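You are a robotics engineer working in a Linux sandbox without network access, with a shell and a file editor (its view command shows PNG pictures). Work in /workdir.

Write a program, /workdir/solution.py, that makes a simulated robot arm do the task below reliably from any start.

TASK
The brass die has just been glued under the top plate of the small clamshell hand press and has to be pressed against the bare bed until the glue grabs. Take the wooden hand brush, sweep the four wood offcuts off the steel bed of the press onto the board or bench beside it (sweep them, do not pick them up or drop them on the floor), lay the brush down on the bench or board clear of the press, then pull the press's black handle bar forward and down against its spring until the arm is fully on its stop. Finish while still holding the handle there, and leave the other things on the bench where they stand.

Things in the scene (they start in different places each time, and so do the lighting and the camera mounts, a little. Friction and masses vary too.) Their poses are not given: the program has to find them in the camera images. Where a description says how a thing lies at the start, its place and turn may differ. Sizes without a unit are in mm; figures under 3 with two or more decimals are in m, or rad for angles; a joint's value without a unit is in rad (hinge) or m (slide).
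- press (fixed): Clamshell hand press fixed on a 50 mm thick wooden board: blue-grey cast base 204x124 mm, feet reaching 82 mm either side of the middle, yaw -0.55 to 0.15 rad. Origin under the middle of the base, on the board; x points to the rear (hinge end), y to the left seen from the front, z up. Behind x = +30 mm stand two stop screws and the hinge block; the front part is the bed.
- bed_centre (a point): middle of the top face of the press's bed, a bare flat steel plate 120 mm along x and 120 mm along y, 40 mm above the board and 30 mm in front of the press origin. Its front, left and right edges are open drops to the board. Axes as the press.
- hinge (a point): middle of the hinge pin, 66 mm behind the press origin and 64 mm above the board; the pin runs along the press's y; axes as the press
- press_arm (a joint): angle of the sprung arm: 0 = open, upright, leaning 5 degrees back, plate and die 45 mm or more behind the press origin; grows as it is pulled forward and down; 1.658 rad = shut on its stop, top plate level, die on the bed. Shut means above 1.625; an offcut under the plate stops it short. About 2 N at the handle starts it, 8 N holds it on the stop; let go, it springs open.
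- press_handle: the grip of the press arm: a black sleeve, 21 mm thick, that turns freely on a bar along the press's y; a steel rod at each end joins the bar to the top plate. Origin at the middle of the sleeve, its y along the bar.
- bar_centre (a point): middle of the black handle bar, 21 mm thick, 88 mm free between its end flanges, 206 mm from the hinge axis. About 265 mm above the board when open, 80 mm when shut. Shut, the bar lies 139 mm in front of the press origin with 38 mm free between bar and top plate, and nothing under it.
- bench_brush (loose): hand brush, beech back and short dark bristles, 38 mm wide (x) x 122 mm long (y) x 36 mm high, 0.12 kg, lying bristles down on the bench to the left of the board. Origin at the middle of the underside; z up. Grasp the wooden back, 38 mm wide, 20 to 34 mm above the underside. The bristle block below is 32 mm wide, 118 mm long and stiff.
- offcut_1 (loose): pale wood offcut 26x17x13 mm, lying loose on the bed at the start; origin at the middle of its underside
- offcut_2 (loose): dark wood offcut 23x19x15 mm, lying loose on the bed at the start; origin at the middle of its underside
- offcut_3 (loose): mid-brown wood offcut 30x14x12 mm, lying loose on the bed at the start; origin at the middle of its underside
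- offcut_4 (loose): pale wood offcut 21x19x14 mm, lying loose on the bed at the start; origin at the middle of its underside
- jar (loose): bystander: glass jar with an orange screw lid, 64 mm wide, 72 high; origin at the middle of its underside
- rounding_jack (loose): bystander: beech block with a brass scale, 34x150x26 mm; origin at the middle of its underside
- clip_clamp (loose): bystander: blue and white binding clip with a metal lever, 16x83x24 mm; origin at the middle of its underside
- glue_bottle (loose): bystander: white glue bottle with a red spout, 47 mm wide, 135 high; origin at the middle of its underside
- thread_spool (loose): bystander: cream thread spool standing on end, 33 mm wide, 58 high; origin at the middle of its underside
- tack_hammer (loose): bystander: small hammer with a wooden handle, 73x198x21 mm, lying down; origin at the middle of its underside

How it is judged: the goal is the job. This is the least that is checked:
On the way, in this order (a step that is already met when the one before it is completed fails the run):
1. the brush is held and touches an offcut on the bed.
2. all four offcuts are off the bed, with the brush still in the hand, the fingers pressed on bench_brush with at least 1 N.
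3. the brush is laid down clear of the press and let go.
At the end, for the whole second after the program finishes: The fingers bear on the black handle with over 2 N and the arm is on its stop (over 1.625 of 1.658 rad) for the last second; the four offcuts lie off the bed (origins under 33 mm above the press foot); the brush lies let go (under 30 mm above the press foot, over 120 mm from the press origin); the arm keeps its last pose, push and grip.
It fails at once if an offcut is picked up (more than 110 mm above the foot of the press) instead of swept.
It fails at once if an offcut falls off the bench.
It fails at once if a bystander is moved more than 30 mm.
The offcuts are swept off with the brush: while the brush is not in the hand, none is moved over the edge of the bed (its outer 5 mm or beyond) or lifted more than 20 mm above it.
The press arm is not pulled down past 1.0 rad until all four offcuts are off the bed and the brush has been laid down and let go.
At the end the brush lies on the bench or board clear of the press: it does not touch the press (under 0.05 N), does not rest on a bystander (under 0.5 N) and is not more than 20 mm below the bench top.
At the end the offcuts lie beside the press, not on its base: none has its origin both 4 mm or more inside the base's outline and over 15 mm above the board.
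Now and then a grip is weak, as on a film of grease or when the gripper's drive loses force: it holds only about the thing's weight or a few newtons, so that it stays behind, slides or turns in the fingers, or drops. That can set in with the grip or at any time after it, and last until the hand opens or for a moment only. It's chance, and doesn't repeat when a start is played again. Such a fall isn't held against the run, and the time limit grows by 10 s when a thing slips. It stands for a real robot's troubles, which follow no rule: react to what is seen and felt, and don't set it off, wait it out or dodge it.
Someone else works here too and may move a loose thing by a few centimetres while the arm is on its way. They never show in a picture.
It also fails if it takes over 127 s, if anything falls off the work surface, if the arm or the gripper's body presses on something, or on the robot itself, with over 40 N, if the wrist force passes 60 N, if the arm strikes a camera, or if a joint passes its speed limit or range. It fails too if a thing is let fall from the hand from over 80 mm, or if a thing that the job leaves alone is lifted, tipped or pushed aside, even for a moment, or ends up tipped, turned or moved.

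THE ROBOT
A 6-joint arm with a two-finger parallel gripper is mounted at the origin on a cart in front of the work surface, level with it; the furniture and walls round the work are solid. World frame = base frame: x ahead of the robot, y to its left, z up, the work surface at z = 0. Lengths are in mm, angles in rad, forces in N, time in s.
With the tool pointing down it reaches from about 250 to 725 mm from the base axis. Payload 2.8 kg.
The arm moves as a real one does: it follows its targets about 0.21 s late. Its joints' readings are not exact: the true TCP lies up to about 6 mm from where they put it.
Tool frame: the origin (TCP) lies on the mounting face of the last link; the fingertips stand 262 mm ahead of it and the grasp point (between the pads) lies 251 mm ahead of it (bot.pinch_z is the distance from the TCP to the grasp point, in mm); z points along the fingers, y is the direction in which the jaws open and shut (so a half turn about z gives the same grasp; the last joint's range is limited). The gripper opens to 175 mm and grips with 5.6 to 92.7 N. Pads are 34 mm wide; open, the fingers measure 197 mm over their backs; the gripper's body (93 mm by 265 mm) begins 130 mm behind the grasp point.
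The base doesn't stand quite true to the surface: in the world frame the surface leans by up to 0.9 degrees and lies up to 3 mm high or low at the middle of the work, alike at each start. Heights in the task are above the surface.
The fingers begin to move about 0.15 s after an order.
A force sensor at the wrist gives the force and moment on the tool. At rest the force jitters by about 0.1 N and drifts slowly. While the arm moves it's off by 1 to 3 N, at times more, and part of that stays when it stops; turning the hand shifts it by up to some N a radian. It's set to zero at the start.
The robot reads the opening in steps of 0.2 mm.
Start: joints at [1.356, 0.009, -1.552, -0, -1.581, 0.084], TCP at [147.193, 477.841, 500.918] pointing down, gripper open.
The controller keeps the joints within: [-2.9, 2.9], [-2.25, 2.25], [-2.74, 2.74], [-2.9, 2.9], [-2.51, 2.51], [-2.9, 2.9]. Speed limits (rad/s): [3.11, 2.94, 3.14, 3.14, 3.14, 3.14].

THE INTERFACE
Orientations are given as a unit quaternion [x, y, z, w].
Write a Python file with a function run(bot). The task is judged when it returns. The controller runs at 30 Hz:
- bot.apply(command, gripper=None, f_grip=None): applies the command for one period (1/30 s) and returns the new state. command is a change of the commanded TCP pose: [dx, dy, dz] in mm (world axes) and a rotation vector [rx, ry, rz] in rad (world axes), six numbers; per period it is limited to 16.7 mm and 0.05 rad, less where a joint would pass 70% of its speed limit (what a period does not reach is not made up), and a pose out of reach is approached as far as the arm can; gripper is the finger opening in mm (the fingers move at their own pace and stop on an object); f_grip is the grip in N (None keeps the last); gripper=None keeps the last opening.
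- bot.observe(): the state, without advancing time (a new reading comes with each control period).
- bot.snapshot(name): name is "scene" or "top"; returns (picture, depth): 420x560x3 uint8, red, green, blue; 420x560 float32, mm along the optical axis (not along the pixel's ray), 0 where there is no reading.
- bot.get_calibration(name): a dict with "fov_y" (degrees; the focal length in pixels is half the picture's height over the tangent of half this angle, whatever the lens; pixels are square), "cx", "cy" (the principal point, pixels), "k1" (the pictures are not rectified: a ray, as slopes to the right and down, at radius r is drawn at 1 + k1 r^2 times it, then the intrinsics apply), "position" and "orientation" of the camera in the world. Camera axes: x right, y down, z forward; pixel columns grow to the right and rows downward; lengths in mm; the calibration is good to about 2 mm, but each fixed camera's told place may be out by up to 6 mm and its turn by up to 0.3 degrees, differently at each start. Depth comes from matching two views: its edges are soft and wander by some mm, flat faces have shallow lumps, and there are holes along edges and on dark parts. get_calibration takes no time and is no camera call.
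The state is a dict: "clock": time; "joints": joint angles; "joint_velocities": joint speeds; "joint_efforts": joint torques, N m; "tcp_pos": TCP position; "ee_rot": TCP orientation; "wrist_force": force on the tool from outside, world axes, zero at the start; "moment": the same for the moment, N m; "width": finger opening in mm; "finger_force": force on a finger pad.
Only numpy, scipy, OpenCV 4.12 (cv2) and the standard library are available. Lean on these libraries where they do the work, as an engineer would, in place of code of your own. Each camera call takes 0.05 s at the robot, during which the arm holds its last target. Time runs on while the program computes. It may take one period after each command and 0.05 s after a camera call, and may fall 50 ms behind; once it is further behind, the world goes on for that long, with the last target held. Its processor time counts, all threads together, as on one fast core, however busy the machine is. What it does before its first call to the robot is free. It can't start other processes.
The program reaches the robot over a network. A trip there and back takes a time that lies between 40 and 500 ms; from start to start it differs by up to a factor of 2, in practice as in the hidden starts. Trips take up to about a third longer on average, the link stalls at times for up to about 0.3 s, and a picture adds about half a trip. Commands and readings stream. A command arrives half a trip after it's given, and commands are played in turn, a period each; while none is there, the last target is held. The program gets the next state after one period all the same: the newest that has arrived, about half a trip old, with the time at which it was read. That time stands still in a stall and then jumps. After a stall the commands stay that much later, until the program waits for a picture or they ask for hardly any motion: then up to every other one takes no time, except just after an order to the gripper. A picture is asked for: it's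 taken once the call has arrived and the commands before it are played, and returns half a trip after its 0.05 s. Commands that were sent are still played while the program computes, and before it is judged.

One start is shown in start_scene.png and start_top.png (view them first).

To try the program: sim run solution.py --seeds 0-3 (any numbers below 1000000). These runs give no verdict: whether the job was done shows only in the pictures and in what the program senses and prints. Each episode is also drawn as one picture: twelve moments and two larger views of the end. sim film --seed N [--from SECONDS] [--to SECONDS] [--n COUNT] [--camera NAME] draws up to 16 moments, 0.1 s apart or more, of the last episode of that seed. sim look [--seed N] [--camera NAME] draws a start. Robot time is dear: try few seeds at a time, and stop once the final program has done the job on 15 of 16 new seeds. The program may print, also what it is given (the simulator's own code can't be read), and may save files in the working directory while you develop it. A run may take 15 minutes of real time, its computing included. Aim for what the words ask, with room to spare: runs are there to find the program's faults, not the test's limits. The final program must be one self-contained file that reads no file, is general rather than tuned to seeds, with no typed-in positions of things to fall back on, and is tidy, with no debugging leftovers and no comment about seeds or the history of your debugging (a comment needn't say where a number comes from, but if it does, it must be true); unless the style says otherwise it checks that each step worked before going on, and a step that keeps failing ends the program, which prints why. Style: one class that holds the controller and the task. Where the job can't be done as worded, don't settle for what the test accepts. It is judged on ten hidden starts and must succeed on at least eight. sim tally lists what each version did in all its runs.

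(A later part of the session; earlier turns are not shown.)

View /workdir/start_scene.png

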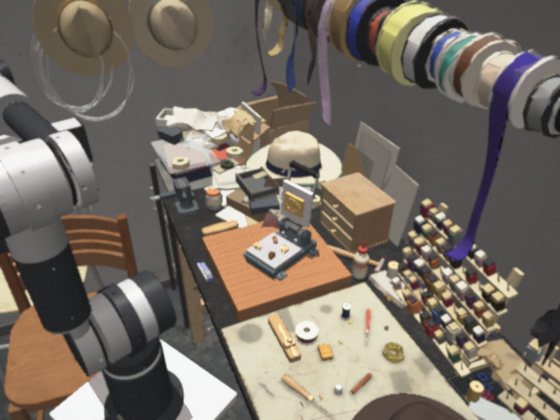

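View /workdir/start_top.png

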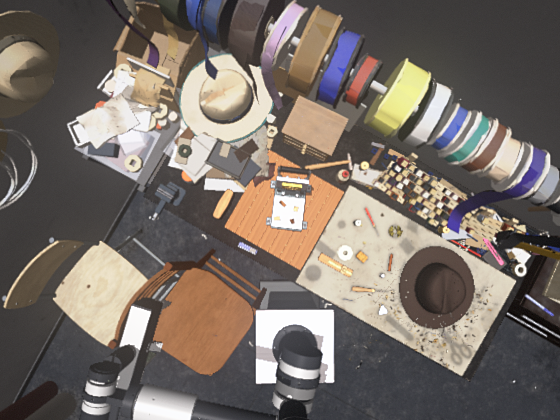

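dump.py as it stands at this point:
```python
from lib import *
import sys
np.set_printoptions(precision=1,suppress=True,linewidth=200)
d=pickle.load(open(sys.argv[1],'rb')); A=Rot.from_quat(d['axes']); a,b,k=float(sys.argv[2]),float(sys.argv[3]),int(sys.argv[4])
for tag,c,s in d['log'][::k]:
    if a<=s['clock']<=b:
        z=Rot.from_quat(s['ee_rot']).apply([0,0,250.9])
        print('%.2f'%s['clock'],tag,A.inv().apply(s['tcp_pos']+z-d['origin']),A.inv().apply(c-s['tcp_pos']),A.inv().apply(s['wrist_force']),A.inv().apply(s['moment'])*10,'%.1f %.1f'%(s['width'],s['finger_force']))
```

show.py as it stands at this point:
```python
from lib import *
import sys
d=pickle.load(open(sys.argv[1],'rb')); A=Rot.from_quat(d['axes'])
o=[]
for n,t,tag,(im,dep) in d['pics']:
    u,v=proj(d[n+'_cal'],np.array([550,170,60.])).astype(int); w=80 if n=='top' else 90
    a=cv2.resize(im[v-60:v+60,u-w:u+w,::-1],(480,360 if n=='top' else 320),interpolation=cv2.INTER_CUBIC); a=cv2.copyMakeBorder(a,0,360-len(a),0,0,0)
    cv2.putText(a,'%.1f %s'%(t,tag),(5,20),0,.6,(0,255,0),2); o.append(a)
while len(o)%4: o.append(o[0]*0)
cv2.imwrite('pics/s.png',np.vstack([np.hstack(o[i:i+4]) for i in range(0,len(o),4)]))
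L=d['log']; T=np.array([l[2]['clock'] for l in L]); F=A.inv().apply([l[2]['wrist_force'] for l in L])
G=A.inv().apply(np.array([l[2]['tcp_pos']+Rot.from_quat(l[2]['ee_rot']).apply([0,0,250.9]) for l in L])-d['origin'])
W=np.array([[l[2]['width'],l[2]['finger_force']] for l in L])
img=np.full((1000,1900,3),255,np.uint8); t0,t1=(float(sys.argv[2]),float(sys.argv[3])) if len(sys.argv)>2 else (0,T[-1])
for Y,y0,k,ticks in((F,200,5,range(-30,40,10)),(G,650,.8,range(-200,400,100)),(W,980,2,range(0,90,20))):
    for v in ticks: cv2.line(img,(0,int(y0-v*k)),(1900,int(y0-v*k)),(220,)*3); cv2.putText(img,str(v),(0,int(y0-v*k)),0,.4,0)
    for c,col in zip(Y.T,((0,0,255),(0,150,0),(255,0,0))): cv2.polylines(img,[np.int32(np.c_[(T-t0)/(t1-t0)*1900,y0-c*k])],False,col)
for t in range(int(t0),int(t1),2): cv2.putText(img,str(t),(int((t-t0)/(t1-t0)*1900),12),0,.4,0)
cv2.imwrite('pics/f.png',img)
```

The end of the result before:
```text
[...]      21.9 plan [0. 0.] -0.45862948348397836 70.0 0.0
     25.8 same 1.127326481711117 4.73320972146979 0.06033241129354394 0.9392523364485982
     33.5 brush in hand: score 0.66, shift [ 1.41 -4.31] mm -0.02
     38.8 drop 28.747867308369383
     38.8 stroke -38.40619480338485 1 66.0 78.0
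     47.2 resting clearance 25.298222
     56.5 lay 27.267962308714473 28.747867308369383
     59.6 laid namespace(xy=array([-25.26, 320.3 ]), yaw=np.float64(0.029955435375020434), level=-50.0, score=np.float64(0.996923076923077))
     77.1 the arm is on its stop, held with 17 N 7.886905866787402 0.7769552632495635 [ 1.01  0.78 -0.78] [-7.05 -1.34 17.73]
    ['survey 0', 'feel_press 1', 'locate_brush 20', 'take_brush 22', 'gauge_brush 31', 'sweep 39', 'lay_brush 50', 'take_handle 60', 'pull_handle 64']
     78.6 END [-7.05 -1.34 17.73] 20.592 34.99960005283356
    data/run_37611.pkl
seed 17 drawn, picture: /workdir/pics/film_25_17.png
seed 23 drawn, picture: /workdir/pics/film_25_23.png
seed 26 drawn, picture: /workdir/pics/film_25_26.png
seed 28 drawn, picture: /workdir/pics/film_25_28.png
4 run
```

```bash
cd /workdir; python3 dump.py data/run_36699.pkl 49 75 14; python3 show.py data/run_36699.pkl; python3 - <<'E'
import cv2
a=cv2.imread('/workdir/pics/s.png'); cv2.imwrite('/workdir/pics/s.png',a[720:1800])
E
```

View /workdir/pics/s.png

View /workdir/pics/f.png

```text
51.11 gauge_brush [-39.7 108.   94.6] [ -0.   -0.  -35.4] [-0.9 -5.8 -1.3] [-0.1  0.3  0.1] 37.4 22.0
51.55 gauge_brush [-39.6 108.2  84.1] [ -0.1  -0.2 -37.1] [-0.2 -6.2 -0.8] [-0.1  0.6 -0. ] 37.4 22.0
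51.96 gauge_brush [-39.8 107.9  51.4] [-0.1 -0.1 -4.4] [-2.3 -6.2  7.1] [-1.2  2.8 -0.2] 37.4 22.0
52.51 gauge_brush [-39.3 108.5  49. ] [-0.2 -0.2 -2. ] [-2.8 -6.4  8.6] [-0.9  3.3 -0.1] 37.6 22.0
52.98 gauge_brush [-39.3 108.6  48.9] [-0.2 -0.2 -1.9] [-2.7 -6.2  8.1] [-0.6  2.8 -0. ] 37.6 22.0
53.46 gauge_brush [-39.3 108.6  48.9] [-0.2 -0.2 -1.9] [-2.6 -6.2  8. ] [-0.5  2.9 -0.1] 37.6 22.0
53.87 gauge_brush [-39.3 108.6  48.9] [-0.2 -0.2 -1.9] [-2.6 -6.1  8.2] [-0.6  2.8 -0.1] 37.6 22.0
54.38 recover_brush [-39.3 108.6  48.9] [-0. -0. -0.] [-2.6 -6.1  8.1] [-0.6  2.7 -0.1] 37.6 22.0
54.83 recover_brush [-39.3 108.6  48.9] [-0.   0.  -1.4] [-2.6 -6.1  8.1] [-0.6  2.8  0. ] 37.6 22.0
55.31 recover_brush [-39.3 108.6  48.9] [-0.  -0.  -1.9] [-2.6 -6.2  8.1] [-0.5  2.8  0. ] 37.6 22.0
55.73 recover_brush [-39.2 108.6  47.1] [-0.  -0.  -0.5] [-2.5 -5.8  7.9] [0.1 2.5 0.1] 37.6 22.0
56.17 recover_brush [-39.3 108.6  47. ] [-0.  -0.  -3.6] [-2.8 -5.8  8.3] [ 0.1  3.3 -0.1] 37.6 22.0
56.72 recover_brush [-39.3 108.6  44.7] [-0.  -0.1 -3. ] [-2.8 -5.8  7.6] [0.3 3.1 0. ] 37.6 22.0
57.17 recover_brush [-39.3 108.6  42.4] [ 0.  -0.1 -3.2] [-3.  -5.8  7.6] [0.3 3.2 0.1] 37.6 22.0
57.63 recover_brush [-39.3 108.6  39.9] [ 0.  -0.1 -3.1] [-2.7 -6.2  7.2] [-0.2  2.5 -0. ] 37.6 22.0
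58.10 recover_brush [-39.4 108.6  37.8] [ 0.  -0.1 -3.3] [-2.5 -5.9  7.3] [0.4 2.3 0.2] 37.6 22.0
58.47 recover_brush [-39.4 108.6  36.1] [ 0.  -0.1 -3.6] [-3.  -5.8  7.4] [0.3 2.5 0.1] 37.6 22.0
59.01 recover_brush [-39.4 108.6  33.6] [ 0.1 -0.1 -3.3] [-2.9 -6.2  6.8] [0.1 2.1 0.1] 37.6 22.0
59.52 recover_brush [-39.4 108.6  31.3] [ 0.1 -0.1 -3.2] [-2.3 -6.   6.4] [ 0.2  1.9 -0. ] 37.6 22.0
59.98 recover_brush [-39.4 108.7  28.6] [ 0.1 -0.1 -3.2] [-2.4 -5.7  6.6] [0.  1.5 0.2] 37.6 22.0
60.45 recover_brush [-39.3 108.8  27.9] [-0.1 -0.   0.4] [-4.5 -7.7 18.4] [-5.5  7.3  0.2] 37.6 22.0
60.91 recover_brush [-39.2 108.9  27.7] [-0.1 -0.   0.6] [ -6.4 -11.2  30.9] [-14.8  13.1  -0.2] 37.6 22.0
61.38 recover_brush [-39.5 108.6  26.4] [ 0.   0.1 -0.4] [-0.4 -6.   0.1] [0.1 0.3 0. ] 56.0 0.0
61.76 recover_brush [-39.9 108.1  26.4] [ 0.1  0.2 -0.4] [-0.2 -6.1  0.2] [ 0.1  0.4 -0. ] 56.0 0.0
62.28 recover_brush [-40.  107.9  24.9] [0.2 0.3 1.1] [-0.2 -6.1 -0.3] [-0.1  0.4 -0. ] 44.0 0.0
62.70 recover_brush [-39.8 108.2  24.9] [0.2 0.2 7.1] [-1.2 -6.7  3. ] [-2.   2.3 -0. ] 37.6 22.0
63.25  [-39.8 108.2  24.9] [ 0.1  0.2 12.2] [-1.5 -6.8  4.7] [-2.6  2.9  0.1] 37.6 22.0
63.67  [-40.  107.9  29.4] [ 0.2  0.3 64.6] [-0.1 -5.8 -1.5] [0.1 0.4 0. ] 37.6 22.0
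64.14  [-39.  108.6  76.7] [-39.8   0.5  17.3] [-0.4 -6.3 -0. ] [-0.1  0.5 -0. ] 37.6 22.0
64.59  [-63.4 107.6  92.9] [-82.2  62.5   1.1] [-0.9 -4.9 -1.1] [ 0.1  1.  -0. ] 37.6 22.0
65.12 recover_brush [-109.   135.    93.2] [-122.4  115.8    0.8] [-0.5 -6.9 -1.5] [-1.  -0.5  0.1] 37.8 11.1
65.53 recover_brush [-192.1  215.2   93.4] [-39.1  36.6   0.6] [-1.1 -4.9 -1.9] [0.3 1.  0.1] 37.0 22.0
66.00 recover_brush [-230.   249.3   93. ] [28.1 11.4  1. ] [-0.4 -5.9 -1.2] [ 0.1  0.4 -0.1] 37.0 22.0
66.49 recover_brush [-211.6  258.1   92.6] [  9.7   2.4 -66.5] [ 0.6 -5.7 -0.7] [ 0.4 -0.6 -0.1] 37.0 22.0
66.98 recover_brush [-202.   261.    62.9] [  0.3  -0.2 -65.9] [-0.3 -6.  -0.6] [ 0.4  0.3 -0.1] 37.0 22.0
67.46 recover_brush [-202.3  259.5    1.5] [ 0.2  0.3 -4.5] [-0.4 -6.  -1.8] [-0.1  0.3 -0. ] 37.0 22.0
67.90 recover_brush [-202.   260.5   -3.7] [0.1 0.1 0.7] [-0.3 -6.  -1.4] [ 0.   0.4 -0.1] 37.0 22.0
68.36 recover_brush [-202.1  260.3   -4.3] [ 0.2  0.2 -1.7] [-0.7 -5.9 -1.3] [0.1 0.3 0.1] 37.0 22.0
68.78 recover_brush [-202.1  260.3   -5.7] [ 0.2  0.2 -2.5] [-0.8 -6.2 -1. ] [0.1 0.3 0.1] 37.0 22.0
69.17 recover_brush [-202.1  260.4   -7.9] [ 0.2  0.1 -2.4] [-0.8 -5.9  1.3] [-0.3  0.5 -0.1] 37.0 22.0
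69.75 recover_brush [-202.   260.5  -10.3] [-0.3 -0.2  1. ] [-2.  -5.8  4.6] [0.1 0.7 0.1] 37.0 22.0
70.20 recover_brush [-202.   260.4  -12.2] [-0.3 -0.1  3. ] [-1.8 -5.3  5.1] [1.5 0.9 0.3] 37.0 22.0
70.67 recover_brush [-202.3  259.6  -12.4] [ -0.2   0.3 -11.1] [-0.4 -6.1 -0.2] [ 0.1  0.3 -0.1] 56.0 0.0
71.19 recover_brush [-202.   260.3  -13.3] [ -0.2   0.3 -10.7] [-0.3 -5.6  0.7] [ 0.2  0.3 -0. ] 56.0 0.0
71.55 recover_brush [-202.4  259.8  -24.6] [-0.   0.3  0.6] [-0.5 -6.  -0.2] [-0.   0.3 -0. ] 56.0 0.0
72.12 recover_brush [-202.3  260.   -24.8] [-0.1  0.2  3.8] [-1.  -7.1  5.4] [-2.8  2.  -0.1] 37.6 22.0
72.46 recover_brush [-202.3  260.   -24.8] [-0.1  0.2  6.8] [-1.1 -7.1  5.4] [-2.9  2.1 -0.1] 37.6 22.0
73.06  [-202.6  258.9  -21.8] [ 0.   0.7 70.7] [-0.5 -6.  -1.2] [ 0.2  0.3 -0.1] 37.6 22.0
73.44  [-202.5  259.   -12.8] [  0.3   0.9 106.8] [-0.3 -6.1 -2.1] [-0.   0.3 -0.1] 37.6 22.0
```

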